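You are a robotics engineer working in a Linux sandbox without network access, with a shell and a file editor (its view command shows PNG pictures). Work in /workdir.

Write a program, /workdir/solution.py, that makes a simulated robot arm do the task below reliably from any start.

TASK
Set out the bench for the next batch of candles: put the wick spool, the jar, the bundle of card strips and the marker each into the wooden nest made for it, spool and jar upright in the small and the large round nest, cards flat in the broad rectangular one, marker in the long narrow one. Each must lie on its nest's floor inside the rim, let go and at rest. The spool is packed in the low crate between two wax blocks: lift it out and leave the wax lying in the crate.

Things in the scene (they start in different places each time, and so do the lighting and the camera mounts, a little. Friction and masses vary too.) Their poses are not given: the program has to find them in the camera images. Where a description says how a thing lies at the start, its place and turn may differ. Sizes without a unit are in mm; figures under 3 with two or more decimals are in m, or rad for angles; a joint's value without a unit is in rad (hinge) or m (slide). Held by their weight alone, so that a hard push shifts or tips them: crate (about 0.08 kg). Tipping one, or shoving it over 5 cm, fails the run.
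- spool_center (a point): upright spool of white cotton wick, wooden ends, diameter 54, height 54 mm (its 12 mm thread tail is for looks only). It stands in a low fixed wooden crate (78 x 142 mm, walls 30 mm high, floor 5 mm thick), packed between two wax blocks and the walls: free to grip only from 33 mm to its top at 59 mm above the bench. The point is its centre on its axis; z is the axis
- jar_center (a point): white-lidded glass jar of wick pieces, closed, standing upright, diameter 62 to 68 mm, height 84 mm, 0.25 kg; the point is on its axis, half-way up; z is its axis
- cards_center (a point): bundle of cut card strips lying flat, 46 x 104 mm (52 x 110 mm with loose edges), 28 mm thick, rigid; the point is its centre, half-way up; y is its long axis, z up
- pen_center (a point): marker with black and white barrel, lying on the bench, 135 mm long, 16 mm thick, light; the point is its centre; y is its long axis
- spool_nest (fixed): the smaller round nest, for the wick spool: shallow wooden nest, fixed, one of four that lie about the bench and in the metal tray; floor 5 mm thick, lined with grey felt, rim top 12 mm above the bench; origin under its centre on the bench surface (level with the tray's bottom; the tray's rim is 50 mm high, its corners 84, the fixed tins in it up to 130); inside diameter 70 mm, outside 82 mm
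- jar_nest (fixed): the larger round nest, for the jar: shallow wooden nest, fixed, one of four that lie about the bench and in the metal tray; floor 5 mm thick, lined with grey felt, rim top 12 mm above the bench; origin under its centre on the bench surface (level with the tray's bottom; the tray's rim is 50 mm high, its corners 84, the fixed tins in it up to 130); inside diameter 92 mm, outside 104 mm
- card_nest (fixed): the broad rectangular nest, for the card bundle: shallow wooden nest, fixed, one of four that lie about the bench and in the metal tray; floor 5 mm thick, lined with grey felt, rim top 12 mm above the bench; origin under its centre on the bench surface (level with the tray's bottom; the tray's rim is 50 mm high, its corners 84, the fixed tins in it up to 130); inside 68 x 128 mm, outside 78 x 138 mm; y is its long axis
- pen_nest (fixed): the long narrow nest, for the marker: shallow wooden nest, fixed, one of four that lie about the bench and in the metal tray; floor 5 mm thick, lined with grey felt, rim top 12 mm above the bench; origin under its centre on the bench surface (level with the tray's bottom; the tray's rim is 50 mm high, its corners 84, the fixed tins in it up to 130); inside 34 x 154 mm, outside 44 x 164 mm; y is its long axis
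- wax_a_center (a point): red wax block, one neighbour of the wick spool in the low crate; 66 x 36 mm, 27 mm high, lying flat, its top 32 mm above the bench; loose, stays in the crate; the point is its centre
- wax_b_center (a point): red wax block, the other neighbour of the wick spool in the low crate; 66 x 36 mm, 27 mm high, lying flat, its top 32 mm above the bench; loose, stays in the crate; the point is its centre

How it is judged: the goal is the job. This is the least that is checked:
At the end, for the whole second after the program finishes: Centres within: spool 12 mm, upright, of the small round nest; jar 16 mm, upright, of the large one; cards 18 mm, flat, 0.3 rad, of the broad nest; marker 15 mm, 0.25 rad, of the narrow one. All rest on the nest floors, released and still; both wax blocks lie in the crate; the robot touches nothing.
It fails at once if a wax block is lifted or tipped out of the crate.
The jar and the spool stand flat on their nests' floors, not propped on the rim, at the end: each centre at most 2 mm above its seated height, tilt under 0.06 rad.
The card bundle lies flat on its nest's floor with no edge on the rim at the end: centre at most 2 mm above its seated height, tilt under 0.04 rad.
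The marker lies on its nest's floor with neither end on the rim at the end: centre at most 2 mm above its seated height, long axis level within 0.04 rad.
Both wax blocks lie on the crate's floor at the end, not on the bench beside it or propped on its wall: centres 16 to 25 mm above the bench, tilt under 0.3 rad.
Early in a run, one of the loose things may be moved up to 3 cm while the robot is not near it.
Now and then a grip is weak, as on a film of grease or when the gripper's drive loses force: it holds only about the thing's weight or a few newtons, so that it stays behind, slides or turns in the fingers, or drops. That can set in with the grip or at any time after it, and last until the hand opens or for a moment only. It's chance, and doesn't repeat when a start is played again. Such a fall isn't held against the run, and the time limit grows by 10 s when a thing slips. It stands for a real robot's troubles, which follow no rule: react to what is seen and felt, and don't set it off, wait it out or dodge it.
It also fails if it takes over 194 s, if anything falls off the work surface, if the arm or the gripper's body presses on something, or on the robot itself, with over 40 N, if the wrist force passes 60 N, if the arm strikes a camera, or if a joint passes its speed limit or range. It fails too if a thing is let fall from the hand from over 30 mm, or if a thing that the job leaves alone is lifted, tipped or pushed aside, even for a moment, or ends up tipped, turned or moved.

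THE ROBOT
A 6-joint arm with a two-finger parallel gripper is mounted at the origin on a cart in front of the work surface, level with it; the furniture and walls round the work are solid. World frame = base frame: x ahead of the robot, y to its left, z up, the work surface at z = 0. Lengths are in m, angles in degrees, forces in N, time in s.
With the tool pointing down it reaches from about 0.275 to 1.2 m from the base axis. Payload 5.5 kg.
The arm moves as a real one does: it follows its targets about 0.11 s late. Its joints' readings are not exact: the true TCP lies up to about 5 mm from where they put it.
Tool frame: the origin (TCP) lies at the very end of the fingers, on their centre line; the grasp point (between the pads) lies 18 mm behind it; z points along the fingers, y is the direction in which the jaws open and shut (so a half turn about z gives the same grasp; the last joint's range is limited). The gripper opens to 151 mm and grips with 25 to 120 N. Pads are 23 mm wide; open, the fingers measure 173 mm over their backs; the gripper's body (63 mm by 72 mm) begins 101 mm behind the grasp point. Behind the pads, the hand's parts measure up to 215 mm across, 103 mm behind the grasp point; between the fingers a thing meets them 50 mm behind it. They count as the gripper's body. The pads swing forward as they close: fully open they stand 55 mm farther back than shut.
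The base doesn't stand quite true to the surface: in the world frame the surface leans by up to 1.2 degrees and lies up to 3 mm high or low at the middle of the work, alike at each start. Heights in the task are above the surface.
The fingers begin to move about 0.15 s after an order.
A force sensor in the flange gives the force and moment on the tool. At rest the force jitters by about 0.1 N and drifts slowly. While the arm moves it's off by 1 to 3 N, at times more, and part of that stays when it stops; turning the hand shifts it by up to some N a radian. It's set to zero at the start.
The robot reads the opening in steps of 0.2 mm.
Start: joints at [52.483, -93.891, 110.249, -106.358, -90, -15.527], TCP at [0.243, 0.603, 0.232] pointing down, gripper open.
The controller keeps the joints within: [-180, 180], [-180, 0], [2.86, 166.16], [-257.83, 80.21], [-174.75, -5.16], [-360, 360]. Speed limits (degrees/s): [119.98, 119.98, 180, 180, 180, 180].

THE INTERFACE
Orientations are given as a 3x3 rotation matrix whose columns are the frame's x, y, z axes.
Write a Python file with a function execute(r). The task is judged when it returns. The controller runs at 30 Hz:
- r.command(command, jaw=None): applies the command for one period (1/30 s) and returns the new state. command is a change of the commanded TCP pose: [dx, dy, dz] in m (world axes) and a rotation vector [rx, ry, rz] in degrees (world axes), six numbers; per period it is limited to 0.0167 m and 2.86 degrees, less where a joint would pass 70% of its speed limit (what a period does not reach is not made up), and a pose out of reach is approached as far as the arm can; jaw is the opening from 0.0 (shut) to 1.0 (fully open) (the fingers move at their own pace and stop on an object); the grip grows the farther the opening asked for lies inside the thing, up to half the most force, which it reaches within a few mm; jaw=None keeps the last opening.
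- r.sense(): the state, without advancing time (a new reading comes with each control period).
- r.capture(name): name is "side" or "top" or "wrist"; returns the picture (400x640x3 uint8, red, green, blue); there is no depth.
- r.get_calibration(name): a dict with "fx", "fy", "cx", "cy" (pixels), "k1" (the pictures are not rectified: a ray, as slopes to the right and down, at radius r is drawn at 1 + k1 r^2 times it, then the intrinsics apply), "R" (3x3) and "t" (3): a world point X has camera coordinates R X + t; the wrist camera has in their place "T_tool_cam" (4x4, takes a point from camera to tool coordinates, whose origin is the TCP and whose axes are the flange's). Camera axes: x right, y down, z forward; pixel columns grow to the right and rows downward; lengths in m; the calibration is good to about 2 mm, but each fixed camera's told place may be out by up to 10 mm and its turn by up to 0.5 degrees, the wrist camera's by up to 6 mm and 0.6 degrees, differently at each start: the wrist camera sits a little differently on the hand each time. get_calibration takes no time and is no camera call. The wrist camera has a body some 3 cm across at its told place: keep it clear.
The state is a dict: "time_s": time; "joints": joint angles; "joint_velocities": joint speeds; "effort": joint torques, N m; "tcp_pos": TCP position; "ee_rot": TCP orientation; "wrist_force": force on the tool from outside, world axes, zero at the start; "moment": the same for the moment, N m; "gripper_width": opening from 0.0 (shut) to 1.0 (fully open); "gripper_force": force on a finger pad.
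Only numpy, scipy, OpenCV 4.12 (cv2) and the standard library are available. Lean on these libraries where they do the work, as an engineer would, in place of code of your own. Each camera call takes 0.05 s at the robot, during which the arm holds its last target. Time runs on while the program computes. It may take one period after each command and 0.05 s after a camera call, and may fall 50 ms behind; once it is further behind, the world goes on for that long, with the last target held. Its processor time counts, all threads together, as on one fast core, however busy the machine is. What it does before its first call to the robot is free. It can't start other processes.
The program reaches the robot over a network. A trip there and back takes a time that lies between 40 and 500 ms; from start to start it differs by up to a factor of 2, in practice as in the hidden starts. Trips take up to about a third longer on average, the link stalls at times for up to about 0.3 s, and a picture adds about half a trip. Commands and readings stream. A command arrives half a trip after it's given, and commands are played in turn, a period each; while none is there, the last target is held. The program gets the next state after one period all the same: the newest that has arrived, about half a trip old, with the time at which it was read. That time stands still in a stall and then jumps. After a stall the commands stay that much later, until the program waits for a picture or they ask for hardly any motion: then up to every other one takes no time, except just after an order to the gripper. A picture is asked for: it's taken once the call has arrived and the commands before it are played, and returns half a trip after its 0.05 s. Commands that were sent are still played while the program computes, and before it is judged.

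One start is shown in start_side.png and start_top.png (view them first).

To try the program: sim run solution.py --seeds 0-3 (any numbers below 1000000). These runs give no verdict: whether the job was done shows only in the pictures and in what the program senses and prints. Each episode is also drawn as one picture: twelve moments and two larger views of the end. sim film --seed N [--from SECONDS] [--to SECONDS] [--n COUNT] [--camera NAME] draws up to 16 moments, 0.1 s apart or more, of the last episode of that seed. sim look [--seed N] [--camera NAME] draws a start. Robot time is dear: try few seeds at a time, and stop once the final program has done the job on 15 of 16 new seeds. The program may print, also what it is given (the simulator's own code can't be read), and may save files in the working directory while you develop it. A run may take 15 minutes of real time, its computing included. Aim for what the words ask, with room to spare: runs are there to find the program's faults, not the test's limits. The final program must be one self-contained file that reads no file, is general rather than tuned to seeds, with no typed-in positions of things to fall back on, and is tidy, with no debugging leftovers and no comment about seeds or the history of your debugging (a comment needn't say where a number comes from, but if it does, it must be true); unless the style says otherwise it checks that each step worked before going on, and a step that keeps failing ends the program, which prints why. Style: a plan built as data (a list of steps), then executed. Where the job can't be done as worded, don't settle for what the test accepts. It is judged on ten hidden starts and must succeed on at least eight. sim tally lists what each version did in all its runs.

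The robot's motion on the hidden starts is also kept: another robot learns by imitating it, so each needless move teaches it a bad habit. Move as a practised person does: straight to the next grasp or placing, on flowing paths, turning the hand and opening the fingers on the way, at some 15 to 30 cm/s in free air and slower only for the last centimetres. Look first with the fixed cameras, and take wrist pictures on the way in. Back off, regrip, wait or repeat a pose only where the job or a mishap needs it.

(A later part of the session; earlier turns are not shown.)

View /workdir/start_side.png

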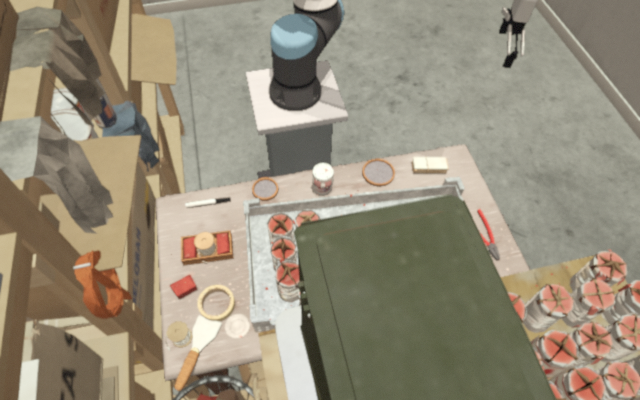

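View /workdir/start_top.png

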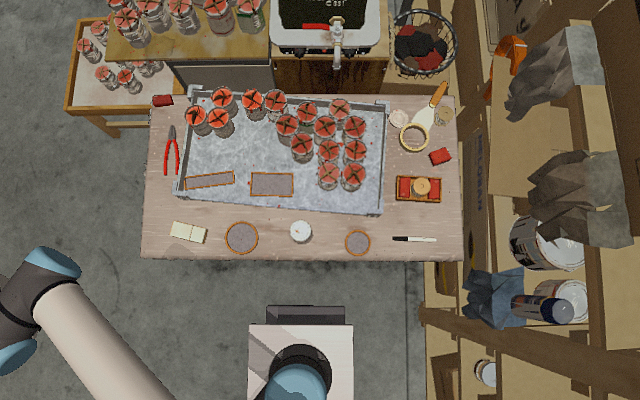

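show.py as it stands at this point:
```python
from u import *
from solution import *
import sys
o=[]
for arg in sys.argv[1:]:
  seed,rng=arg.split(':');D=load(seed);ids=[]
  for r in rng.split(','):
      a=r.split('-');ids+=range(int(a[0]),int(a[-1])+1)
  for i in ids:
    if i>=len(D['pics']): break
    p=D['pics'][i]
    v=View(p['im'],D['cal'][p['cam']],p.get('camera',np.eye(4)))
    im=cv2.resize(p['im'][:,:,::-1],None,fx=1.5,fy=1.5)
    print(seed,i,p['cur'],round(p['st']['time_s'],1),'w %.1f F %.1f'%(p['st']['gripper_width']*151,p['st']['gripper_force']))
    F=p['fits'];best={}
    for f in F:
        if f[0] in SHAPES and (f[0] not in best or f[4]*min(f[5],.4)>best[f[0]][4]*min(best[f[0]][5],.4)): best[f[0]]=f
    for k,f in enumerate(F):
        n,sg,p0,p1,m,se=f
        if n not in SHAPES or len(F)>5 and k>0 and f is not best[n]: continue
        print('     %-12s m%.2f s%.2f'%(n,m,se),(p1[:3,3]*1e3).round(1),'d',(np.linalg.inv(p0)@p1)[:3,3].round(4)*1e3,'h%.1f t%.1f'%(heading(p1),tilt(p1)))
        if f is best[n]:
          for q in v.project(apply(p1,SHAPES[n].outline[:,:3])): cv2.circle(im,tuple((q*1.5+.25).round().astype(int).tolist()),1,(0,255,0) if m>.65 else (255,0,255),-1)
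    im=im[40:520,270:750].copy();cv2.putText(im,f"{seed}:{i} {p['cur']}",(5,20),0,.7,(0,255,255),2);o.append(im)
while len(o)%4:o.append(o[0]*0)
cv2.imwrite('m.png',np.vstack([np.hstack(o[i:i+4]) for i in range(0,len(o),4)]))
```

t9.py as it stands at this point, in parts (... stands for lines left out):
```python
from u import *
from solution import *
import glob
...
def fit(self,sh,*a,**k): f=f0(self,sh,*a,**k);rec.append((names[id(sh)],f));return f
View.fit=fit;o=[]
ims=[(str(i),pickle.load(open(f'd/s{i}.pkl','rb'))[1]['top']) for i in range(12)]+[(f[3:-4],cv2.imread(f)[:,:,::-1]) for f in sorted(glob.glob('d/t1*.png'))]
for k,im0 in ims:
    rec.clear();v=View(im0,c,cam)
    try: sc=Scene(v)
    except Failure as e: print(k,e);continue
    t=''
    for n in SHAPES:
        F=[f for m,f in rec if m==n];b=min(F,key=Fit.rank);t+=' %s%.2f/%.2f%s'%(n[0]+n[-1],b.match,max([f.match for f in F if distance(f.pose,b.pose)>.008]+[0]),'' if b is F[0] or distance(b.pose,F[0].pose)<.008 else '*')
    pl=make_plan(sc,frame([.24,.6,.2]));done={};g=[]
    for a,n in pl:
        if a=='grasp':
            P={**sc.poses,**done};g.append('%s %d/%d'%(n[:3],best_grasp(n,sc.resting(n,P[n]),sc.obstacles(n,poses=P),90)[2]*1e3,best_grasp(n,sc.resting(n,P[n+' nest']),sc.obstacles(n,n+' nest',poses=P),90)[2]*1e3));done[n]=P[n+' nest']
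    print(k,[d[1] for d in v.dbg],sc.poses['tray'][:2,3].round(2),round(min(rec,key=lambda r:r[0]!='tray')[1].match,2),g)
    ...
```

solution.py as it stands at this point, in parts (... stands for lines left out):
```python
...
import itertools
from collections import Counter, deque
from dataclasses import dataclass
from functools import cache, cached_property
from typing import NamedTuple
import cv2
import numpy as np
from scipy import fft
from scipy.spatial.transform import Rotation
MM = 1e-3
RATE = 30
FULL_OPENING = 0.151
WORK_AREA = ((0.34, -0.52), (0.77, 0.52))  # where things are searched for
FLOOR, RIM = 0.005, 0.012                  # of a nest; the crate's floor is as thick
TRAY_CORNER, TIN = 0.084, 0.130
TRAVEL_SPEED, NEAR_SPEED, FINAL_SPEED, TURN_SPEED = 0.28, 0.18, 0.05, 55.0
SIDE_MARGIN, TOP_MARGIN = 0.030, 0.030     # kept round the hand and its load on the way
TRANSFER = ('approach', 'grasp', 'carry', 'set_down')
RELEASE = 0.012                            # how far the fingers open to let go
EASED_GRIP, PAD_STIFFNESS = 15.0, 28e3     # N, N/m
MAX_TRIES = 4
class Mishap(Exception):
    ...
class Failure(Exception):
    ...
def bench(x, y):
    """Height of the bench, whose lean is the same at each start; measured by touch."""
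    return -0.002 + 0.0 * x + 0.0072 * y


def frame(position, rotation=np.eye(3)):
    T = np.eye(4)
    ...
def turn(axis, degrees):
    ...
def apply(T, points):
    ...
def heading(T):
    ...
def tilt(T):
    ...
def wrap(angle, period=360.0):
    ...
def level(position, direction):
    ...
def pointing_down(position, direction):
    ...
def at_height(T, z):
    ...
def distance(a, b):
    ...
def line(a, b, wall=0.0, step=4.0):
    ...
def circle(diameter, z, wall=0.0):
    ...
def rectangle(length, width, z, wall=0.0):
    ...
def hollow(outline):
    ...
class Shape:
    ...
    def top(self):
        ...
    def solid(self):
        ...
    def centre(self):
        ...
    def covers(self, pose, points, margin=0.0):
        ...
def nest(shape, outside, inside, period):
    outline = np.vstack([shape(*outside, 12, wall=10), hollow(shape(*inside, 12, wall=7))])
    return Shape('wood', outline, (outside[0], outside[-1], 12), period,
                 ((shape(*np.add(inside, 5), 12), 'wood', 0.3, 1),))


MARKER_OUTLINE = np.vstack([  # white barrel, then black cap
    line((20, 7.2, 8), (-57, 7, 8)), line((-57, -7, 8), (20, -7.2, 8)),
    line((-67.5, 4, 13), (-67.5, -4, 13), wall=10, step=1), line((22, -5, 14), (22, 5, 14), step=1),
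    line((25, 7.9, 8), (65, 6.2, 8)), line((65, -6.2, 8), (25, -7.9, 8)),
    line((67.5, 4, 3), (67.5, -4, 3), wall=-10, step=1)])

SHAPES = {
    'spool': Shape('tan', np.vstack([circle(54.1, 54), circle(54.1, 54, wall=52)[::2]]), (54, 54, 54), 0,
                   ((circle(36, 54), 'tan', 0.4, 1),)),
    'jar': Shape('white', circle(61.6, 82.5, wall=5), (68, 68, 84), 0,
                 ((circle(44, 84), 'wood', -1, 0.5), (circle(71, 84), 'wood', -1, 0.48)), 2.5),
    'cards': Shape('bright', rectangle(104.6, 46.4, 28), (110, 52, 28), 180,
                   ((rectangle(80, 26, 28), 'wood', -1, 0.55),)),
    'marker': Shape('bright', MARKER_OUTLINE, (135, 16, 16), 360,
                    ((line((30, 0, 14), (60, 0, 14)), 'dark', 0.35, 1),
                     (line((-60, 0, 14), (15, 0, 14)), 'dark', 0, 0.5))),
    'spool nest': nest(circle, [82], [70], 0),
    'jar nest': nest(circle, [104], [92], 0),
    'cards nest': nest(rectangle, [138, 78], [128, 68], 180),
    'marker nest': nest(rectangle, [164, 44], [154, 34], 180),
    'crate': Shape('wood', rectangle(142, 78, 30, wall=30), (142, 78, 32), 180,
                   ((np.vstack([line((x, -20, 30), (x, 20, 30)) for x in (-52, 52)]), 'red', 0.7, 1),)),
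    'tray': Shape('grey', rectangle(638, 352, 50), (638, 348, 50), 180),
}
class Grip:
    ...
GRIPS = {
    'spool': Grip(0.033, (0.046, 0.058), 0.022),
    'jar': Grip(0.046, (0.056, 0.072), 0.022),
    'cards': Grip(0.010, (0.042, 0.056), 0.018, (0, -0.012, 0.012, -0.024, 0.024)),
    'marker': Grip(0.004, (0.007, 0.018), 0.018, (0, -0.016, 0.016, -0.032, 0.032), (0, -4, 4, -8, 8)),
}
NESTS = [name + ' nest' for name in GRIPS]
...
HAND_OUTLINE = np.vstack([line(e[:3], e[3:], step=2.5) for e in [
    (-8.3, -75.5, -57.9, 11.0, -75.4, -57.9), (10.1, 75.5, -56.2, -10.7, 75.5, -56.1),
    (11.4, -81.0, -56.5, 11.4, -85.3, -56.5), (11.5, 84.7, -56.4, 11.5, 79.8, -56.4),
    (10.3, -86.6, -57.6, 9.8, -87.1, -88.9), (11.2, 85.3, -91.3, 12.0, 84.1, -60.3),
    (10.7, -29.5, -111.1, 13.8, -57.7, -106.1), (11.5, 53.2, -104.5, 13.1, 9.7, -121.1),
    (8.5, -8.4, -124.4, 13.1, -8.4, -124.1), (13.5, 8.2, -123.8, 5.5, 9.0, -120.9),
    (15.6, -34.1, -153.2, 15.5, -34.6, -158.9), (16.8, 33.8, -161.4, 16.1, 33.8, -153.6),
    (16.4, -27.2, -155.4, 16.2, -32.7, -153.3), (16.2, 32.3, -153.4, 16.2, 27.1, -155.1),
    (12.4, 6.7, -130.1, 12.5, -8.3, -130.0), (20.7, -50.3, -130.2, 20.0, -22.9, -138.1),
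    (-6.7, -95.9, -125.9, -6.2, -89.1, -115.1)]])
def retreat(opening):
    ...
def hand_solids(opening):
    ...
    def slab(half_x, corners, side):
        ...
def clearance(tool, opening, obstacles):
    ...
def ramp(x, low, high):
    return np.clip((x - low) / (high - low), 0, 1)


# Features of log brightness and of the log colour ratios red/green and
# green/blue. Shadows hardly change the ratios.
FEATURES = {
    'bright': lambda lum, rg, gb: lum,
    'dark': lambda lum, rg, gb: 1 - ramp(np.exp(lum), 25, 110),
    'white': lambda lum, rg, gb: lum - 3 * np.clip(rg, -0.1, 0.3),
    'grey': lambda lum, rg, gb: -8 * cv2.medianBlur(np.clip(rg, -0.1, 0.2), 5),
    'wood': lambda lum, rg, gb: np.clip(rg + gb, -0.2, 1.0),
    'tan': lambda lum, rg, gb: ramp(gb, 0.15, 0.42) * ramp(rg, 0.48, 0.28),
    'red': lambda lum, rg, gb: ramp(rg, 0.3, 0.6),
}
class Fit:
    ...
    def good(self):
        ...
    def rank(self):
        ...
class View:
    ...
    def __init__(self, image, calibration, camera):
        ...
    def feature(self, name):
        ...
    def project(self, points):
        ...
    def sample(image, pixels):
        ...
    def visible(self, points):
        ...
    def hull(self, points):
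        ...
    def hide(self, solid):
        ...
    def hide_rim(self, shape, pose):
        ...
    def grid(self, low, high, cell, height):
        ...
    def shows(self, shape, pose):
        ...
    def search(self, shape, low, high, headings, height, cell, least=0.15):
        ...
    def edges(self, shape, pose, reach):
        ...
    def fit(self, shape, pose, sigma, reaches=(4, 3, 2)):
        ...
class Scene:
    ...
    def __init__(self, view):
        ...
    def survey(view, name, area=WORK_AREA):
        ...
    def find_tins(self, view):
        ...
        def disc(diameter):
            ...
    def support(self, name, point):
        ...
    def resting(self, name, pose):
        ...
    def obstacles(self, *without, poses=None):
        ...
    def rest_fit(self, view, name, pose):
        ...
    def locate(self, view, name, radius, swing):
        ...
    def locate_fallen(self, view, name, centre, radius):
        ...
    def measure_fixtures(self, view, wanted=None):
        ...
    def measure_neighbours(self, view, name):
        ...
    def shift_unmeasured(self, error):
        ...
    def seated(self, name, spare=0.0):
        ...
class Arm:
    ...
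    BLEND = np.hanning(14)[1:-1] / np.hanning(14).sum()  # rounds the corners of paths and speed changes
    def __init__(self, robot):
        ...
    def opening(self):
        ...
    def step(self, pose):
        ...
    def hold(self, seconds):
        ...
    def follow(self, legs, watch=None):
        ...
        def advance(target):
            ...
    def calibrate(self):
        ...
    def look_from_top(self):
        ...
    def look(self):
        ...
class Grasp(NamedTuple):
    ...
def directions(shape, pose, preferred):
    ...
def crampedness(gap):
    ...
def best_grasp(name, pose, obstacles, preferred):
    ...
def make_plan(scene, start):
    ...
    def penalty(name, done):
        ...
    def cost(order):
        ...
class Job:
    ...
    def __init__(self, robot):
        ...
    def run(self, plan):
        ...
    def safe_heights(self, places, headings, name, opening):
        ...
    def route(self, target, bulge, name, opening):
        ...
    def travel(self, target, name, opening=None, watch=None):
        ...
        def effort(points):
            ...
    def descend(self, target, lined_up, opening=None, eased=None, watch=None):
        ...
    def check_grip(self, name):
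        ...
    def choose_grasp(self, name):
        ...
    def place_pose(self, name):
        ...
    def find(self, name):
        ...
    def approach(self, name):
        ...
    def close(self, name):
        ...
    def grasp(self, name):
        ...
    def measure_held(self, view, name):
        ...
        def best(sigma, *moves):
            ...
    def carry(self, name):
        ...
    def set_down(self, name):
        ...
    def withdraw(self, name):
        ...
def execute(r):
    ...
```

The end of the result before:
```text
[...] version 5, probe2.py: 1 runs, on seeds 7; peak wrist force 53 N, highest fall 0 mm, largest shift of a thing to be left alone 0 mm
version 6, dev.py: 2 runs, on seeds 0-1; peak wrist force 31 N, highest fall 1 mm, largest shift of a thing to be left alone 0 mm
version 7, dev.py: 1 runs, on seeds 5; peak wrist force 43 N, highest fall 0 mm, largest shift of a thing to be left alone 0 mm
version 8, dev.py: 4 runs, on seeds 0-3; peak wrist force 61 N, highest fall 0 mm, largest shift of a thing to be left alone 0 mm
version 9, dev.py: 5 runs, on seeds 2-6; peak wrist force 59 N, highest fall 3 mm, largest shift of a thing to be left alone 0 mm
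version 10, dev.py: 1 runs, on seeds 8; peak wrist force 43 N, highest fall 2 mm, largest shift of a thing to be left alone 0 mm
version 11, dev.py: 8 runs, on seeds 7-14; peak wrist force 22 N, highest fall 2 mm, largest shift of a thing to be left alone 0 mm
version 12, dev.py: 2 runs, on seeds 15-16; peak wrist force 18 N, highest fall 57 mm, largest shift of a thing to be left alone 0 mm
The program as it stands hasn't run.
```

```bash
cd /workdir && sed -n 350,685p solution.py
```

```text
            places = (edges[:, 0] + 1j * edges[:, 1]) * spin / cell + half * (1 + 1j)
            template = np.zeros((2 * half + 1, 2 * half + 1), np.complex64)
            np.add.at(template, (places.imag.round().astype(int), places.real.round().astype(int)),
                      1j * (edges[:, 3] + 1j * edges[:, 4]) * spin / len(edges))
            score = fft.ifft2(spectrum * fft.fft2(template, padded).conj()).real
            scores.append(score[:slope.shape[0] - 2 * half, :slope.shape[1] - 2 * half])
        scores = np.array(scores)
        best = scores.max(0)
        for _ in range(8):
            _, score, _, (column, row) = cv2.minMaxLoc(best)
            x, y = low[0] + column * cell, low[1] + row * cell
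            pose = level([x, y, height(x, y)], headings[scores[:, row, column].argmax()])
            if score > least and self.shows(shape, pose):
                yield pose
            cv2.circle(best, (column, row), int(0.012 / cell), -1, -1)

    def edges(self, shape, pose, reach):
        """Looks across the outline for edges, up to reach pixels away.

        Gives for each point the edge's offset, whether one was found, whether the point is
        visible, and how the offset changes as the shape moves along and about its axes.
        """
        outline = shape.outline
        eye = apply(np.linalg.inv(pose), self.camera[:3, 3])
        facing = (np.cross(outline[:, 3:6], [0, 0, 1]) * (eye - outline[:, :3])).sum(1) > 0
        local = outline[:, :3] - np.outer(facing * outline[:, 6], [0, 0, 1])
        pixels = self.project(apply(pose, local))
        shift = np.stack([self.project(apply(pose, local + 1e-4 * e)) - pixels for e in np.eye(3)], 2) / 1e-4
        along = np.einsum('nij,nj->ni', shift, outline[:, 3:6])
        normal = np.c_[-along[:, 1], along[:, 0]] / np.linalg.norm(along, axis=1, keepdims=True)

        steps = np.arange(-reach - 1, reach + 1.01, 0.5)
        probes = pixels[:, None] + steps[:, None] * normal[:, None]
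        clear = self.sample(self.clear, probes) > 0.99
        seen = clear[:, np.abs(steps) <= 2].all(1)
        profile = self.sample(self.feature(shape.feature), probes)
        fall, steps = (profile[:, :-2] - profile[:, 2:]) * (clear[:, :-2] & clear[:, 2:]), steps[1:-1]
        if shape.feature in ('white', 'bright'):  # in shadow a white thing may be the darker side
            fall = np.maximum(fall, -0.5 * fall)
        fall = np.maximum(fall, 0)
        peak = steps[np.argmax(fall * (1 - 0.75 * (steps / (reach + 0.5)) ** 2), axis=1)]
        mass = fall ** 2 * (np.abs(steps - peak[:, None]) <= 1.0)
        offset = (mass * steps).sum(1) / (mass.sum(1) + 1e-12)
        J = np.einsum('ni,nij->nj', normal, shift)
        slack = np.where(facing, shape.slack, 1)
        return offset / slack, seen & (mass.max(1) > 0.03 ** 2), seen, np.c_[J, np.cross(local, J)] / slack[:, None]

    def fit(self, shape, pose, sigma, reaches=(4, 3, 2)):
        """Moves the pose until the outline lies on the picture's edges.

        sigma says how far it may go along (mm) and about its own axes; reaches, how far
        edges are looked for in each round.
        """
        sigma = np.array(sigma) * np.repeat([MM, np.pi / 180], 3)
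        start, move = pose, np.zeros(6)
        for reach in reaches:
            offset, found, _, J = self.edges(shape, pose, reach)
            J, step = J * sigma, np.zeros(6)
            for _ in range(5):
                weight = found / (1 + ((offset - J @ step) / (0.5 * reach)) ** 2) ** 2
                step = np.linalg.solve(J.T * weight @ J + np.eye(6), J.T * weight @ offset - move)
            move += step
            pose = start @ frame((move * sigma)[:3], Rotation.from_rotvec((move * sigma)[3:]).as_matrix())
        away = np.linalg.norm(apply(pose, shape.outline[0, :3]) - self.camera[:3, 3])
        tolerance = max(1.0, MM * self.calibration['fx'] / away)
        offset, found, seen, _ = self.edges(shape, pose, round(2.5 * tolerance))
        return Fit(pose, np.sum(found & (np.abs(offset) < tolerance)) / max(seen.sum(), 1), seen.mean())


# ---------------------------------------------------------------- the scene

class Scene:
    """What is known about the bench and where things are on it."""

    def __init__(self, view):
        self.poses = {name: self.survey(view, name) for name in ('tray', *NESTS)}
        self.tins = self.find_tins(view)
        for name in NESTS:
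            view.hide(apply(self.poses[name], SHAPES[name].solid))
        self.poses.update({name: self.survey(view, name) for name in ('crate', 'jar', 'cards', 'marker')})
        self.poses['spool'] = self.survey(view, 'spool', self.poses['crate'][:2, 3] + [[-0.03], [0.03]])
        self.measured = set()  # names whose poses come from the wrist camera

    @staticmethod
    def survey(view, name, area=WORK_AREA):
        shape = SHAPES[name]
        step, cell, reaches = (2, 0.007, (6, 4, 3, 2)) if name == 'tray' else (4, 0.003, (2, 1.5, 1.5))
        for pose in view.search(shape, *area, np.arange(0, shape.period or 1, step), bench, cell):
            fit = view.fit(shape, pose, [5, 5, 0, 0, 0, 5], reaches)
            if fit.match > (0.25 if name == 'tray' else 0.55):
                return fit.pose
        raise Failure(f'the top camera does not see the {name}')

    def find_tins(self, view):
        """Points on the tops of the tins, which show as wide red discs in the tray."""
        cell, tray = 0.003, self.poses['tray']
        low = tray[:2, 3] - 0.35
        red = view.sample(view.feature('red'), view.grid(low, low + 0.7, cell, lambda x, y: 0 * x + TIN - 0.01))

        def disc(diameter):
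            return cv2.getStructuringElement(cv2.MORPH_ELLIPSE, (int(diameter / cell) | 1,) * 2)

        red = cv2.morphologyEx((red > 0.15).astype(np.uint8), cv2.MORPH_CLOSE, disc(0.020))
        red = cv2.dilate(cv2.erode(red, disc(0.045)), disc(0.055))
        points = np.argwhere(red[::2, ::2])[:, ::-1] * 2 * cell + low
        points = points[SHAPES['tray'].covers(tray, points)]
        return np.c_[points, np.full(len(points), TIN)]

    def support(self, name, point):
        """Height above the bench of what the named thing would rest on at this point."""
        if name not in GRIPS:
            return 0.0
        for holder in (*NESTS, 'crate'):
            if SHAPES[holder].covers(self.poses[holder], point)[0]:
                return FLOOR
        return 0.0

    def resting(self, name, pose):
        """The pose, level and down on its support."""
        x, y = pose[:2, 3]
        return level([x, y, bench(x, y) + self.support(name, (x, y))], heading(pose))

    def obstacles(self, *without, poses=None):
        """Points on the upper edges of all that stands on the bench."""
        poses = poses or self.poses
        tray = SHAPES['tray'].top.copy()
        tray[(np.abs(tray[:, :2]) > np.abs(tray[:, :2]).max(0) - 0.055).all(1), 2] = TRAY_CORNER
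        tray = np.vstack([tray, tray * [0.965, 0.95, 1]])
        return np.vstack([self.tins, apply(poses['tray'], tray)] + [
            apply(pose, SHAPES[name].top) for name, pose in poses.items() if name not in (*without, 'tray')])

    def rest_fit(self, view, name, pose):
        """Fits the thing, resting on its support, from this first guess."""
        shape = SHAPES[name]
        sigma = [5, 5, 0.3 * shape.slack ** 2, 0, 0, 3 if shape.period else 0]
        return view.fit(shape, self.resting(name, pose), sigma, (6, 4, 3, 2))

    def locate(self, view, name, radius, swing):
        """Finds a resting thing in a wrist picture near its known pose; None if it is not seen."""
        shape, known = SHAPES[name], self.resting(name, self.poses[name])
        headings = heading(known) + (np.arange(-swing, swing + 1, 4) if shape.period else np.zeros(1))
        found = view.search(shape, known[:2, 3] - radius, known[:2, 3] + radius, headings,
                            lambda x, y: 0 * x + known[2, 3], 0.002)
        fit = min((self.rest_fit(view, name, pose) for pose in (known, *itertools.islice(found, 3))), key=Fit.rank)
        return self.resting(name, fit.pose) if fit.good and view.shows(shape, fit.pose) else None

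    def locate_fallen(self, view, name, centre, radius):
        """Finds a thing that may lie turned any way, or propped on something; None if it is not seen."""
        shape, fits = SHAPES[name], []
        for other in NESTS:
            view.hide_rim(SHAPES[other], self.poses[other])
        low, high = np.clip([centre - radius, centre + radius], *WORK_AREA)
        sigma = [8, 8, 8, 0 if name == 'marker' else 6, 6, 5 if shape.period else 0]
        for lift in (0.004, 0.022):
            found = view.search(shape, low, high + 0.003, np.arange(0, shape.period or 1, 6),
                                lambda x, y: bench(x, y) + lift, 0.003, least=0.4)
            for pose in itertools.islice(found, 3):
                loose = view.fit(shape, pose, sigma, (8, 5, 3, 2, 2))
                resting = self.rest_fit(view, name, loose.pose)
                resting.pose = self.resting(name, resting.pose)
                propped = loose.match > resting.match + 0.12 and 0 < loose.pose[2, 3] - resting.pose[2, 3] < 0.04
                fits.append(loose if propped else resting)
        fits = [fit for fit in fits if fit.match > 0.78 and fit.seen > 0.35 and view.shows(shape, fit.pose)]
        return min(fits, key=Fit.rank).pose if fits else None

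    def measure_fixtures(self, view, wanted=None):
        """Refines the poses of the nests and the crate that are in plain view, and of the wanted one."""
        for name in (*NESTS, 'crate'):
            old = self.poses[name]
            plain = distance(old, view.camera) < 0.25 and view.visible(apply(old, SHAPES[name].top)).mean() > 0.75
            if name != wanted and (name in self.measured or not plain):
                continue
            pose = self.locate(view, name, 0.045 if name == 'crate' else 0.026, 8)
            if pose is not None:
                first = name not in self.measured
                self.measured.add(name)
                self.poses[name] = pose
                if first and name in NESTS:
                    self.shift_unmeasured(pose[:2, 3] - old[:2, 3])

    def measure_neighbours(self, view, name):
        """Looks again at the loose things near this one: they may have been moved."""
        for other in GRIPS.keys() - {name}:
            old = self.poses[other]
            if (distance(old, self.poses[name]) < 0.16 and not self.seated(other)
                    and view.visible(apply(old, SHAPES[other].top)).mean() > 0.6):
                pose = self.locate(view, other, 0.04, 12)
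                if pose is not None:
                    self.poses[other] = pose

    def shift_unmeasured(self, error):
        """Takes the top camera's error, seen on one more nest, out of all that only it has seen."""
        shift = error / len(self.measured.intersection(NESTS))
        self.tins[:, :2] += shift
        for other in self.poses.keys() - self.measured:
            self.poses[other] = frame([*shift, 0]) @ self.poses[other]

    def seated(self, name, spare=0.0):
        """Whether the thing lies on its nest's floor, this far inside the rim."""
        pose, home = self.poses[name], name + ' nest'
        inside = SHAPES[home].covers(self.poses[home], apply(pose, SHAPES[name].top), -0.004 - spare).all()
        return inside and tilt(pose) < 1 and pose[2, 3] < self.resting(name, pose)[2, 3] + 0.002


# ---------------------------------------------------------------- the arm

class Arm:
    """Smooth motion, the gripper and the wrist camera."""
    BLEND = np.hanning(14)[1:-1] / np.hanning(14).sum()  # rounds the corners of paths and speed changes

    def __init__(self, robot):
        self.robot = robot
        self.state = robot.sense()
        self.pose = frame(self.state['tcp_pos'], self.state['ee_rot'])  # as commanded
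        self.jaw = FULL_OPENING
        self.lens = robot.get_calibration('wrist')
        self.mount = np.array(self.lens['T_tool_cam'])

    @property
    def opening(self):
        return self.state['gripper_width'] * FULL_OPENING

    def step(self, pose):
        spin = Rotation.from_matrix(pose[:3, :3] @ self.pose[:3, :3].T).as_rotvec(degrees=True)
        self.state = self.robot.command([*(pose[:3, 3] - self.pose[:3, 3]), *spin],
                                        float(np.clip(self.jaw / FULL_OPENING, 0, 1)))
        self.pose = pose

    def hold(self, seconds):
        for _ in range(round(seconds * RATE)):
            self.step(self.pose)

    def follow(self, legs, watch=None):
        """Flows through legs of (pose, speed, opening or None).

        watch() runs each period; if it raises a Mishap the arm first brakes smoothly.
        """
        base = self.pose[:3, :3]
        last = np.r_[self.pose[:3, 3], 0, 0, 0]
        recent = deque([last] * len(self.BLEND), len(self.BLEND))
        times, knots, jaws = [0.0], [last], []
        for pose, speed, jaw in legs:
            knot = np.r_[pose[:3, 3], Rotation.from_matrix(pose[:3, :3] @ base.T).as_rotvec(degrees=True)]
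            move = knot - knots[-1]
            times.append(times[-1] + max(np.linalg.norm(move[:3]) / speed, np.linalg.norm(move[3:]) / TURN_SPEED, 1e-6))
            knots.append(knot)
            jaws.append(jaw)
        ticks = np.minimum(np.arange(1, np.ceil(times[-1] * RATE) + 1) / RATE, times[-1])
        targets = np.array([np.interp(ticks, times, column) for column in np.transpose(knots)]).T

        def advance(target):
            recent.append(target)
            smooth = self.BLEND @ np.array(recent)
            self.step(frame(smooth[:3], Rotation.from_rotvec(smooth[3:], degrees=True).as_matrix() @ base))

        for i, target in enumerate([*targets, *[targets[-1]] * (len(self.BLEND) - 1)]):
            leg = min(np.searchsorted(times, (i - len(self.BLEND) / 2) / RATE) - 1, len(jaws) - 1)
            if leg >= 0 and jaws[leg] is not None:
                self.jaw = jaws[leg]
            advance(target)
            try:
                if watch:
                    watch()
            except Mishap:
                for _ in self.BLEND:
                    advance(target)
                raise

    def calibrate(self):
        """Finds how the wrist camera sits from where it sees the open fingers."""
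        view = View(self.robot.capture('wrist'), self.lens, self.mount)
        pivot = frame(self.mount[:3, 3])
        hand = Shape('dark', HAND_OUTLINE - np.r_[pivot[:3, 3], 0, 0, 0, 0])
        fit = view.fit(hand, pivot, [4, 4, 4, 0.4, 0.4, 0.4], (20, 14, 10, 6, 4, 3, 2, 2))
        if not fit.good:
            raise Failure('the wrist camera does not see the fingers as expected')
        self.mount = pivot @ np.linalg.inv(fit.pose) @ self.mount

    def look_from_top(self):
        top = self.robot.get_calibration('top')
        return View(self.robot.capture('top'), top, np.linalg.inv(frame(top['t'], top['R'])))

    def look(self):
        """A wrist picture, taken at rest, with the hand left out."""
        self.hold(0.1)
        image = self.robot.capture('wrist')
        self.state = self.robot.sense()
        view = View(image, self.lens, self.pose @ self.mount)
        for solid in hand_solids(self.opening):
            view.hide(apply(self.pose, solid))
        return view


# ---------------------------------------------------------------- the job

class Grasp(NamedTuple):
    tool: np.ndarray
    opening: float
    gap: float   # between the hand and its nearest neighbour
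    cost: float  # grows with awkwardness and lack of room


def directions(shape, pose, preferred):
    """Headings of the hand that suit the thing; all keep the camera away from the shelves on the right."""
    return [90 + wrap(heading(pose) - 90, 180)] if shape.period else [preferred, *range(0, 181, 10)]


def crampedness(gap):
    return (max(0, 0.012 - gap) + 2 * max(0, 0.005 - gap)) / MM


def best_grasp(name, pose, obstacles, preferred):
    """The plainest grasp with room for the fingers."""
    shape, grip = SHAPES[name], GRIPS[name]
    options = sorted((abs(direction - preferred) / 20 + (grip.spare - spare) / MM / 3 + abs(shift) / MM / 8
                      + abs(lean) / 1.5, direction, spare, shift, lean)
                     for direction, spare, shift, lean in itertools.product(
                         directions(shape, pose, preferred), (grip.spare, 0.009), grip.shifts, grip.leans))
    width, best, best_cost = shape.size[1] * MM, None, np.inf
    for awkwardness, direction, spare, shift, lean in options:
        if awkwardness >= best_cost:
            break
        depth = shape.centre[2] - grip.tips + retreat(width) - 0.00025 * abs(lean)
        tool = pointing_down(apply(pose, shape.centre), direction) @ frame([shift, 0, 0], turn('x', lean))
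        tool = tool @ frame([0, 0, depth])
        gap = min(clearance(tool, opening, obstacles) for opening in (width, width + spare))
        cost = awkwardness + crampedness(gap)
        if cost < best_cost:
            best, best_cost = Grasp(tool, width + spare, gap, cost), cost
    return best


def make_plan(scene, start):
    """The steps, in the order that has room for the hand and the shortest way."""

    @cache
```

```bash
cd /workdir && python3 - <<'E'
exec(open('ed.py').read())
rep("""circle(61.6, 82.5, wall=5), (68, 68, 84), 0,
                 ((circle(44, 84), 'wood', -1, 0.5), (circle(71, 84), 'wood', -1, 0.48)), 2.5),""","""circle(62, 82, wall=8), (68, 68, 84), 0, ((circle(44, 84), 'wood', -1, 0.5),), 2.5),""")
rep("lum - 3 * np.clip(rg, -0.1, 0.3)","0.5 * lum - 5 * np.clip(rg, -0.1, 0.3)")
rep("-0.002 + 0.0 * x + 0.0072 * y","-0.002 + 0.0072 * y")
save()
E
sed -i 's/\[d\[1\] for d in v.dbg\],/t,/' t9.py
python3 replay.py 2 3 4 5 7 8 9 10 11 12 13 14 15 16 | grep ^jar; python3 t9.py | cut -c1-150; python3 show.py 16:9-14
```

View /workdir/m.png

```text
jar    approach 2:19   m1.00 s1.00 other 0.44 loose m1.00 dz -0.9 t3.5[]
jar    approach 3:2    m0.86 s1.00 other 0.57 loose m0.89 dz  3.6 t1.5[]
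jar    approach 3:4    m0.93 s0.88 other 0.73 loose m0.96 dz  4.6 t1.7[]
jar    approach 3:9    m0.67 s1.00 other 0.33 loose m0.64 dz -6.0 t3.5[]
jar    approach 3:12   m0.56 s1.00 other 0.53 NONE[]
jar    approach 4:11   m0.97 s1.00 other 0.34 loose m0.95 dz  1.2 t2.7[]
jar    approach 4:16   m0.53 s1.00 other 0.42 NONE[]
jar    approach 4:18   m0.52 s1.00 other 0.50 NONE[]
jar    approach 4:20   m0.55 s1.00 other 0.47 NONE[]
jar    approach 5:5    m1.00 s1.00 other 0.36 loose m1.00 dz  0.1 t3.0[]
jar    approach 7:13   m0.92 s1.00 other 0.57 loose m0.92 dz  1.6 t4.5[]
jar    approach 8:11   m1.00 s1.00 other 0.44 loose m1.00 dz -0.5 t1.3[]
jar    approach 9:2    m0.95 s0.88 other 0.33 loose m0.95 dz -1.0 t2.0[]
jar    approach 10:11  m0.98 s1.00 other 0.52 loose m0.95 dz  0.6 t3.2[]
jar    approach 11:2   m0.95 s1.00 other 0.56 loose m0.97 dz  1.1 t2.6[]
jar    approach 12:8   m1.00 s1.00 other 0.41 loose m1.00 dz  0.0 t3.3[]
jar    approach 13:5   m0.83 s1.00 other 0.34 loose m0.84 dz  3.0 t3.3[]
jar    approach 14:11  m0.94 s1.00 other 0.38 loose m0.94 dz  2.3 t3.9[]
jar    approach 16:2   m0.86 s1.00 other 0.56 loose m0.81 dz  0.5 t3.2[]
jar    carry    2:20   m0.91 s0.53 slide -3.6 n2 -> d[ 1.7 -0.4 -0. ] t0 
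jar    carry    3:5    m0.88 s0.53 slide  2.3 n2 -> d[ 1.8 -0.1 -0. ] t0 
jar    carry    4:12   m1.00 s0.47 slide -3.8 n2 -> d[ 0.2 -0.2  0. ] t0 
jar    carry    5:6    m0.97 s0.47 slide -3.1 n2 -> d[ 1.1 -0.2 -0. ] t0 
jar    carry    7:14   m0.87 s0.48 slide -4.7 n2 -> d[ 0.9 -0.2  0. ] t0 
jar    carry    8:12   m1.00 s0.56 slide  5.8 n2 -> d[1.  0.3 0. ] t0 
jar    carry    9:3    m0.91 s0.50 slide -3.9 n2 -> d[ 0.5 -0.3 -0. ] t0 
jar    carry    10:12  m0.94 s0.48 slide -4.3 n2 -> d[ 1.7 -0.2 -0. ] t0 
jar    carry    11:3   m0.97 s0.48 slide -3.6 n2 -> d[0.2 0.  0. ] t0 
jar    carry    12:9   m0.97 s0.50 slide -4.4 n2 -> d[ 0.8 -0.4  0. ] t0 
jar    carry    13:6   m0.88 s0.53 slide -3.5 n2 -> d[ 1.2 -0.4  0. ] t0 
jar    carry    14:12  m1.00 s0.53 slide -3.5 n2 -> d[ 1.  -0.5  0. ] t0 
jar    find     3:3    [419. 352.] dz0.0 t0 best 1.00[]
jar    find     3:7    NONE best 0.32[]
jar    find     3:10   NONE best 0.48[]
jar    find     4:14   [642. 282.] dz0.0 t0 best 1.00[]
jar    find     4:17   NONE best 0.38[]
jar    find     4:19   NONE best 0.33[]
jar    find     16:4   [575.  55.] dz29.1 t2 best 1.00[]
jar    find     16:5   NONE best 0.48[]
jar    find     16:6   [568.  95.] dz6.5 t0 best 1.00[]
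jar    find     16:7   NONE best 0.00[]
jar    find     16:9   NONE best 0.61[]
jar    find     16:10  NONE best 0.66[]
jar    find     16:12  NONE best 0.61[]
jar    find     16:13  NONE best 0.66[]
jar    set_down 2:21   m0.83 s0.64 off[1.2 1.4]  loose m0.93 dz  2.9 t2.7
jar    set_down 3:6    m0.60 s0.31 off[ 0.9 -0.7] NOT loose m0.41 dz  1.9 t0.6
jar    set_down 4:13   m1.00 s0.64 off[-1.2  0.2] NOT loose m0.97 dz  2.7 t1.4
jar    set_down 5:7    m0.93 s0.62 off[0.4 0.3] NOT loose m0.97 dz  1.1 t2.8
jar    set_down 7:15   m0.85 s0.64 off[-0.6  1.8] NOT loose m0.88 dz  2.6 t1.0
jar    set_down 8:13   m0.98 s0.67 off[-3.1 -0.9]  loose m1.00 dz  0.8 t3.4
jar    set_down 9:4    m0.95 s0.69 off[1.2 0.6]  loose m0.98 dz  0.1 t2.2
jar    set_down 10:13  m0.90 s0.66 off[-1.  -0.6] NOT loose m0.95 dz  1.6 t0.9
jar    set_down 11:4   m0.95 s0.67 off[0.3 0.2] NOT loose m0.95 dz  0.0 t2.8
jar    set_down 12:10  m1.00 s0.64 off[-1.2  2.1] NOT loose m0.97 dz  1.1 t2.2
jar    set_down 13:7   m0.93 s0.64 off[-1.3  1.7] NOT loose m0.93 dz  2.5 t1.0
jar    set_down 14:13  m0.95 s0.66 off[-0.8  1.1] NOT loose m0.95 dz  1.7 t1.0
0  sl0.95/0.00 jr1.00/0.00 cs1.00/0.00 mr1.00/0.00 st1.00/0.00 jt1.00/0.00 ct1.00/0.00 mt0.87/0.00 ce1.00/0.00 ty0.45/0.00 [0.67 0.04] 0.45 ['mar 46/1
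1  sl0.96/0.00 jr1.00/0.00 cs0.98/0.00 mr1.00/0.00 st1.00/0.00 jt1.00/0.00 ct1.00/0.00 mt1.00/0.00 ce1.00/0.00 ty0.53/0.00 [0.7  0.08] 0.53 ['mar 94/4
2  sl0.96/0.00 jr1.00/0.00 cs0.99/0.00 mr0.93/0.00 st1.00/0.00 jt1.00/0.00 ct1.00/0.00 mt1.00/0.00 ce1.00/0.00 ty0.54/0.00 [0.69 0.06] 0.54 ['car 19/2
3  sl0.75/0.00 jr1.00/0.00 cs0.98/0.00 mr0.83/0.00 st1.00/0.00 jt1.00/0.00 ct1.00/0.00 mt1.00/0.00 ce1.00/0.00 ty0.55/0.00 [0.68 0.05] 0.55 ['jar 56/3
4  sl0.98/0.00 jr1.00/0.00 cs0.89/0.00 mr0.99/0.00 st1.00/0.00 jt1.00/0.00 ct1.00/0.00 mt1.00/0.00 ce1.00/0.00 ty0.48/0.00 [0.66 0.07] 0.48 ['spo 60/1
5  sl0.97/0.00 jr1.00/0.00 cs0.97/0.00 mr0.81/0.00 st0.95/0.00 jt1.00/0.00 ct0.99/0.00 mt0.92/0.00 ce1.00/0.00 ty0.39/0.00 [0.67 0.06] 0.39 ['mar 47/1
6  sl0.94/0.00 jr1.00/0.00 cs1.00/0.00 mr0.96/0.00 st1.00/0.00 jt1.00/0.00 ct0.98/0.00 mt1.00/0.00 ce0.95/0.00 ty0.53/0.00 [0.69 0.06] 0.53 ['spo 52/2
7  sl0.98/0.00 jr1.00/0.00 cs1.00/0.00 mr0.98/0.00 st1.00/0.00 jt1.00/0.00 ct1.00/0.00 mt0.98/0.00 ce1.00/0.00 ty0.49/0.00 [0.69 0.07] 0.49 ['spo 53/1
8  sl0.93/0.00 jr1.00/0.00 cs1.00/0.00 mr0.98/0.00 st1.00/0.00 jt1.00/0.00 ct1.00/0.00 mt1.00/0.00 ce0.98/0.00 ty0.55/0.00 [0.66 0.08] 0.55 ['spo 51/3
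9  sl0.94/0.00 jr1.00/0.00 cs1.00/0.00 mr1.00/0.00 st1.00/0.00 jt1.00/0.00 ct1.00/0.00 mt0.95/0.00 ce1.00/0.00 ty0.49/0.00 [0.69 0.03] 0.49 ['jar 60/8
10  sl0.76/0.00 jr0.95/0.00 cs1.00/0.00 mr0.98/0.00 st1.00/0.00 jt1.00/0.00 ct0.98/0.00 mt0.95/0.00 ce1.00/0.00 ty0.53/0.00 [0.68 0.08] 0.53 ['car 38/
11  sl0.73/0.00 jr1.00/0.00 cs1.00/0.00 mr0.99/0.00 st1.00/0.00 jt1.00/0.00 ct1.00/0.00 mt1.00/0.00 ce1.00/0.00 ty0.46/0.00 [0.66 0.05] 0.46 ['jar 49/
100  sl0.98/0.00 jr1.00/0.00 cs0.99/0.00 mr0.96/0.00 st1.00/0.00 jt1.00/0.00 ct1.00/0.00 mt1.00/0.00 ce0.95/0.00 ty0.56/0.00 [0.66 0.09] 0.56 ['spo 63
101  sl0.89/0.00 jr1.00/0.00 cs1.00/0.00 mr0.94/0.00 st1.00/0.00 jt1.00/0.00 ct1.00/0.00 mt0.96/0.00 ce0.71/0.00 ty0.51/0.00 [0.67 0.06] 0.51 ['mar 24
102  sl0.88/0.00 jr1.00/0.00 cs0.99/0.00 mr1.00/0.00 st1.00/0.00 jt1.00/0.00 ct1.00/0.00 mt1.00/0.00 ce1.00/0.00 ty0.54/0.00 [0.68 0.04] 0.54 ['car 41
103  sl0.94/0.00 jr1.00/0.00 cs0.99/0.00 mr0.98/0.00 st1.00/0.00 jt1.00/0.00 ct1.00/0.00 mt0.99/0.00 ce0.93/0.00 ty0.52/0.00 [0.66 0.07] 0.52 ['jar 44
104  sl0.96/0.00 jr1.00/0.00 cs1.00/0.00 mr0.90/0.00 st1.00/0.00 jt1.00/0.00 ct1.00/0.00 mt1.00/0.00 ce1.00/0.00 ty0.43/0.00 [0.69 0.04] 0.43 ['spo 15
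105  sl0.77/0.00 jr1.00/0.00 cs1.00/0.00 mr0.74/0.00 st1.00/0.00 jt1.00/0.00 ct0.99/0.00 mt1.00/0.00 ce1.00/0.00 ty0.53/0.00 [0.69 0.05] 0.53 ['mar 68
106  sl0.76/0.00 jr1.00/0.00 cs1.00/0.00 mr1.00/0.00 st1.00/0.00 jt1.00/0.00 ct1.00/0.00 mt1.00/0.00 ce1.00/0.00 ty0.44/0.00 [0.67 0.08] 0.44 ['car 19
107  sl0.96/0.00 jr1.00/0.00 cs1.00/0.00 mr0.89/0.00 st1.00/0.00 jt1.00/0.00 ct1.00/0.00 mt0.95/0.00 ce1.00/0.00 ty0.51/0.00 [0.68 0.04] 0.51 ['car 57
108  sl0.96/0.00 jr1.00/0.00 cs1.00/0.00 mr0.90/0.00 st1.00/0.00 jt1.00/0.00 ct1.00/0.00 mt1.00/0.00 ce1.00/0.00 ty0.50/0.00 [0.68 0.04] 0.5 ['spo 22/
109  sl0.73/0.00 jr1.00/0.00 cs0.91/0.00 mr0.98/0.00 st1.00/0.00 jt1.00/0.00 ct1.00/0.00 mt0.91/0.00 ce1.00/0.00 ty0.50/0.00 [0.66 0.07] 0.5 ['jar 38/
110  sl0.79/0.00 jr1.00/0.00 cs1.00/0.00 mr1.00/0.00 st1.00/0.00 jt1.00/0.00 ct1.00/0.00 mt1.00/0.00 ce1.00/0.00 ty0.57/0.00 [0.67 0.06] 0.57 ['car 29
111  sl0.95/0.00 jr1.00/0.00 cs1.00/0.00 mr1.00/0.00 st1.00/0.00 jt1.00/0.00 ct1.00/0.00 mt1.00/0.00 ce1.00/0.00 ty0.46/0.00 [0.66 0.04] 0.46 ['jar 48
112  sl0.92/0.00 jr1.00/0.00 cs1.00/0.00 mr1.00/0.00 st1.00/0.00 jt1.00/0.00 ct1.00/0.00 mt0.99/0.00 ce1.00/0.00 ty0.52/0.00 [0.67 0.03] 0.52 ['mar 39
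113  sl0.96/0.00 jr1.00/0.00 cs0.99/0.00 mr0.99/0.00 st1.00/0.00 jt1.00/0.00 ct1.00/0.00 mt1.00/0.00 ce0.75/0.00 ty0.54/0.00 [0.69 0.06] 0.54 ['jar 26
114  sl0.96/0.00 jr1.00/0.00 cs1.00/0.00 mr0.94/0.00 st1.00/0.00 jt1.00/0.00 ct1.00/0.00 mt1.00/0.00 ce1.00/0.00 ty0.50/0.00 [0.68 0.05] 0.5 ['mar 12/
115  sl0.68/0.00 jr1.00/0.00 cs0.98/0.00 mr0.99/0.00 st1.00/0.00 jt1.00/0.00 ct1.00/0.00 mt1.00/0.00 ce1.00/0.00 ty0.52/0.00 [0.67 0.05] 0.52 ['car 42
116  sl0.99/0.00 jr1.00/0.00 cs0.96/0.00 mr1.00/0.00 st1.00/0.00 jt1.00/0.00 ct1.00/0.00 mt1.00/0.00 ce1.00/0.00 ty0.49/0.00 [0.67 0.08] 0.49 ['spo 23
117  sl0.94/0.00 jr1.00/0.00 cs1.00/0.00 mr1.00/0.00 st1.00/0.00 jt1.00/0.00 ct1.00/0.00 mt0.90/0.00 ce0.99/0.00 ty0.51/0.00 [0.68 0.04] 0.51 ['car 55
118  sl0.81/0.00 jr1.00/0.00 cs1.00/0.00 mr1.00/0.00 st1.00/0.00 jt1.00/0.00 ct1.00/0.00 mt1.00/0.00 ce1.00/0.00 ty0.54/0.00 [0.67 0.06] 0.54 ['car 65
119  sl0.96/0.00 jr0.98/0.00 cs0.99/0.00 mr0.99/0.00 st1.00/0.00 jt1.00/0.00 ct1.00/0.00 mt0.88/0.00 ce0.96/0.00 ty0.56/0.00 [0.67 0.08] 0.56 ['jar 66
120  sl0.76/0.00 jr1.00/0.00 cs1.00/0.00 mr1.00/0.00 st1.00/0.00 jt1.00/0.00 ct1.00/0.00 mt1.00/0.00 ce1.00/0.00 ty0.47/0.00 [0.69 0.08] 0.47 ['jar 76
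121  sl0.97/0.00 jr1.00/0.00 cs1.00/0.00 mr0.99/0.00 st0.92/0.00 jt0.83/0.00 ct1.00/0.00 mt0.96/0.00 ce0.78/0.00 ty0.49/0.00 [0.66 0.1 ] 0.49 ['spo 52
122  sl0.94/0.00 jr1.00/0.00 cs1.00/0.00 mr0.95/0.00 st1.00/0.00 jt1.00/0.00 ct1.00/0.00 mt1.00/0.00 ce1.00/0.00 ty0.44/0.00 [0.69 0.08] 0.44 ['mar 12
123  sl0.99/0.00 jr1.00/0.00 cs1.00/0.00 mr0.99/0.00 st1.00/0.00 jt1.00/0.00 ct1.00/0.00 mt1.00/0.00 ce1.00/0.00 ty0.50/0.00 [0.69 0.06] 0.5 ['mar 44/
124  sl0.97/0.00 jr1.00/0.00 cs1.00/0.00 mr0.95/0.00 st1.00/0.00 jt1.00/0.00 ct1.00/0.00 mt1.00/0.00 ce1.00/0.00 ty0.50/0.00 [0.66 0.03] 0.5 ['spo 51/
125  sl0.96/0.00 jr1.00/0.00 cs1.00/0.00 mr0.86/0.00 st1.00/0.00 jt1.00/0.00 ct1.00/0.00 mt1.00/0.00 ce0.87/0.00 ty0.45/0.00 [0.69 0.04] 0.45 ['mar 61
126  sl0.97/0.00 jr1.00/0.00 cs1.00/0.00 mr0.85/0.00 st1.00/0.00 jt1.00/0.00 ct1.00/0.00 mt1.00/0.00 ce1.00/0.00 ty0.44/0.00 [0.69 0.09] 0.44 ['mar 44
127  sl0.97/0.00 jr1.00/0.00 cs1.00/0.00 mr0.98/0.00 st1.00/0.00 jt1.00/0.00 ct1.00/0.00 mt1.00/0.00 ce1.00/0.00 ty0.43/0.00 [0.69 0.05] 0.43 ['jar 67
128  sl0.96/0.00 jr1.00/0.00 cs0.99/0.00 mr0.98/0.00 st1.00/0.00 jt1.00/0.00 ct1.00/0.00 mt1.00/0.00 ce1.00/0.00 ty0.44/0.00 [0.69 0.07] 0.44 ['jar 42
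129  sl0.97/0.00 jr1.00/0.00 cs0.94/0.00 mr1.00/0.00 st1.00/0.00 jt1.00/0.00 ct1.00/0.00 mt1.00/0.00 ce1.00/0.00 ty0.44/0.00 [0.67 0.05] 0.44 ['jar 54
130  sl0.91/0.00 jr1.00/0.00 cs1.00/0.00 mr0.99/0.00 st1.00/0.00 jt1.00/0.00 ct1.00/0.00 mt1.00/0.00 ce0.99/0.00 ty0.48/0.00 [0.69 0.08] 0.48 ['car 5/
131  sl0.96/0.00 jr1.00/0.00 cs1.00/0.00 mr0.89/0.00 st0.90/0.00 jt1.00/0.00 ct1.00/0.00 mt0.93/0.00 ce0.76/0.00 ty0.47/0.00 [0.69 0.04] 0.47 ['mar 51
132  sl0.98/0.00 jr1.00/0.00 cs0.99/0.00 mr1.00/0.00 st1.00/0.00 jt1.00/0.00 ct1.00/0.00 mt1.00/0.00 ce0.99/0.00 ty0.44/0.00 [0.69 0.07] 0.44 ['jar 57
133  sl0.83/0.00 jr1.00/0.00 cs1.00/0.00 mr0.96/0.00 st1.00/0.00 jt1.00/0.00 ct1.00/0.00 mt0.98/0.00 ce1.00/0.00 ty0.53/0.00 [0.67 0.06] 0.53 ['mar 16
134  sl0.98/0.00 jr1.00/0.00 cs0.86/0.00 mr0.96/0.00 st1.00/0.00 jt1.00/0.00 ct1.00/0.00 mt1.00/0.00 ce1.00/0.00 ty0.41/0.00 [0.66 0.04] 0.41 ['spo 44
135  sl1.00/0.00 jr1.00/0.00 cs1.00/0.00 mr0.77/0.00 st1.00/0.00 jt1.00/0.00 ct1.00/0.00 mt1.00/0.00 ce1.00/0.00 ty0.46/0.00 [0.7  0.05] 0.46 ['mar 54
136  sl0.73/0.00 jr1.00/0.00 cs0.97/0.00 mr0.90/0.00 st1.00/0.00 jt1.00/0.00 ct0.99/0.00 mt0.95/0.00 ce1.00/0.00 ty0.47/0.00 [0.69 0.06] 0.47 ['jar 52
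137  sl0.98/0.00 jr1.00/0.00 cs1.00/0.00 mr1.00/0.00 st1.00/0.00 jt1.00/0.00 ct0.98/0.00 mt1.00/0.00 ce1.00/0.00 ty0.49/0.00 [0.69 0.06] 0.49 ['spo 51
138  sl0.86/0.00 jr1.00/0.00 cs1.00/0.00 mr0.95/0.00 st1.00/0.00 jt1.00/0.00 ct1.00/0.00 mt1.00/0.00 ce1.00/0.00 ty0.51/0.00 [0.67 0.06] 0.51 ['jar 46
139  sl0.67/0.00 jr1.00/0.00 cs0.89/0.00 mr0.90/0.00 st1.00/0.00 jt1.00/0.00 ct1.00/0.00 mt0.99/0.00 ce1.00/0.00 ty0.54/0.00 [0.66 0.05] 0.54 ['mar 34
16 9 find jar 19.4 w 90.1 F 0.0
     jar          m0.36 s1.00 [ 647.7 -245.2  -13. ] d [ -1.1  -4.  -13.3] h0.1 t5.5
     jar          m0.53 s1.00 [ 567.5 -344.3   -4.6] d [-0.  -5.1 -0.1] h0.0 t0.0
16 10 find jar 21.1 w 90.1 F 0.0
     jar          m0.61 s1.00 [ 769.3 -394.6   -4.7] d [-2.7 -3.6 -3.9] h-0.0 t1.5
     jar          m0.98 s1.00 [ 714.1 -357.6   -3.8] d [2.4 0.6 0.8] h0.1 t0.0
16 11 approach jar 23.1 w 90.1 F 0.0
16 12 find jar 24.3 w 90.1 F 0.0
     jar          m0.36 s1.00 [ 647.  -243.7  -12.9] d [ -1.1  -3.1 -13.2] h0.1 t4.2
     jar          m0.61 s1.00 [ 567.6 -344.2   -4.5] d [ 0.7 -4.6 -0.1] h0.0 t0.0
16 13 find jar 26.1 w 90.1 F 0.0
     jar          m0.62 s1.00 [ 769.5 -393.5   -5.5] d [-2.5 -2.5 -4.7] h-0.0 t1.0
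     jar          m0.98 s1.00 [ 714.1 -357.6   -4. ] d [2.  0.3 0.6] h0.1 t0.0
16 14 approach jar 28.1 w 90.1 F 0.0
```

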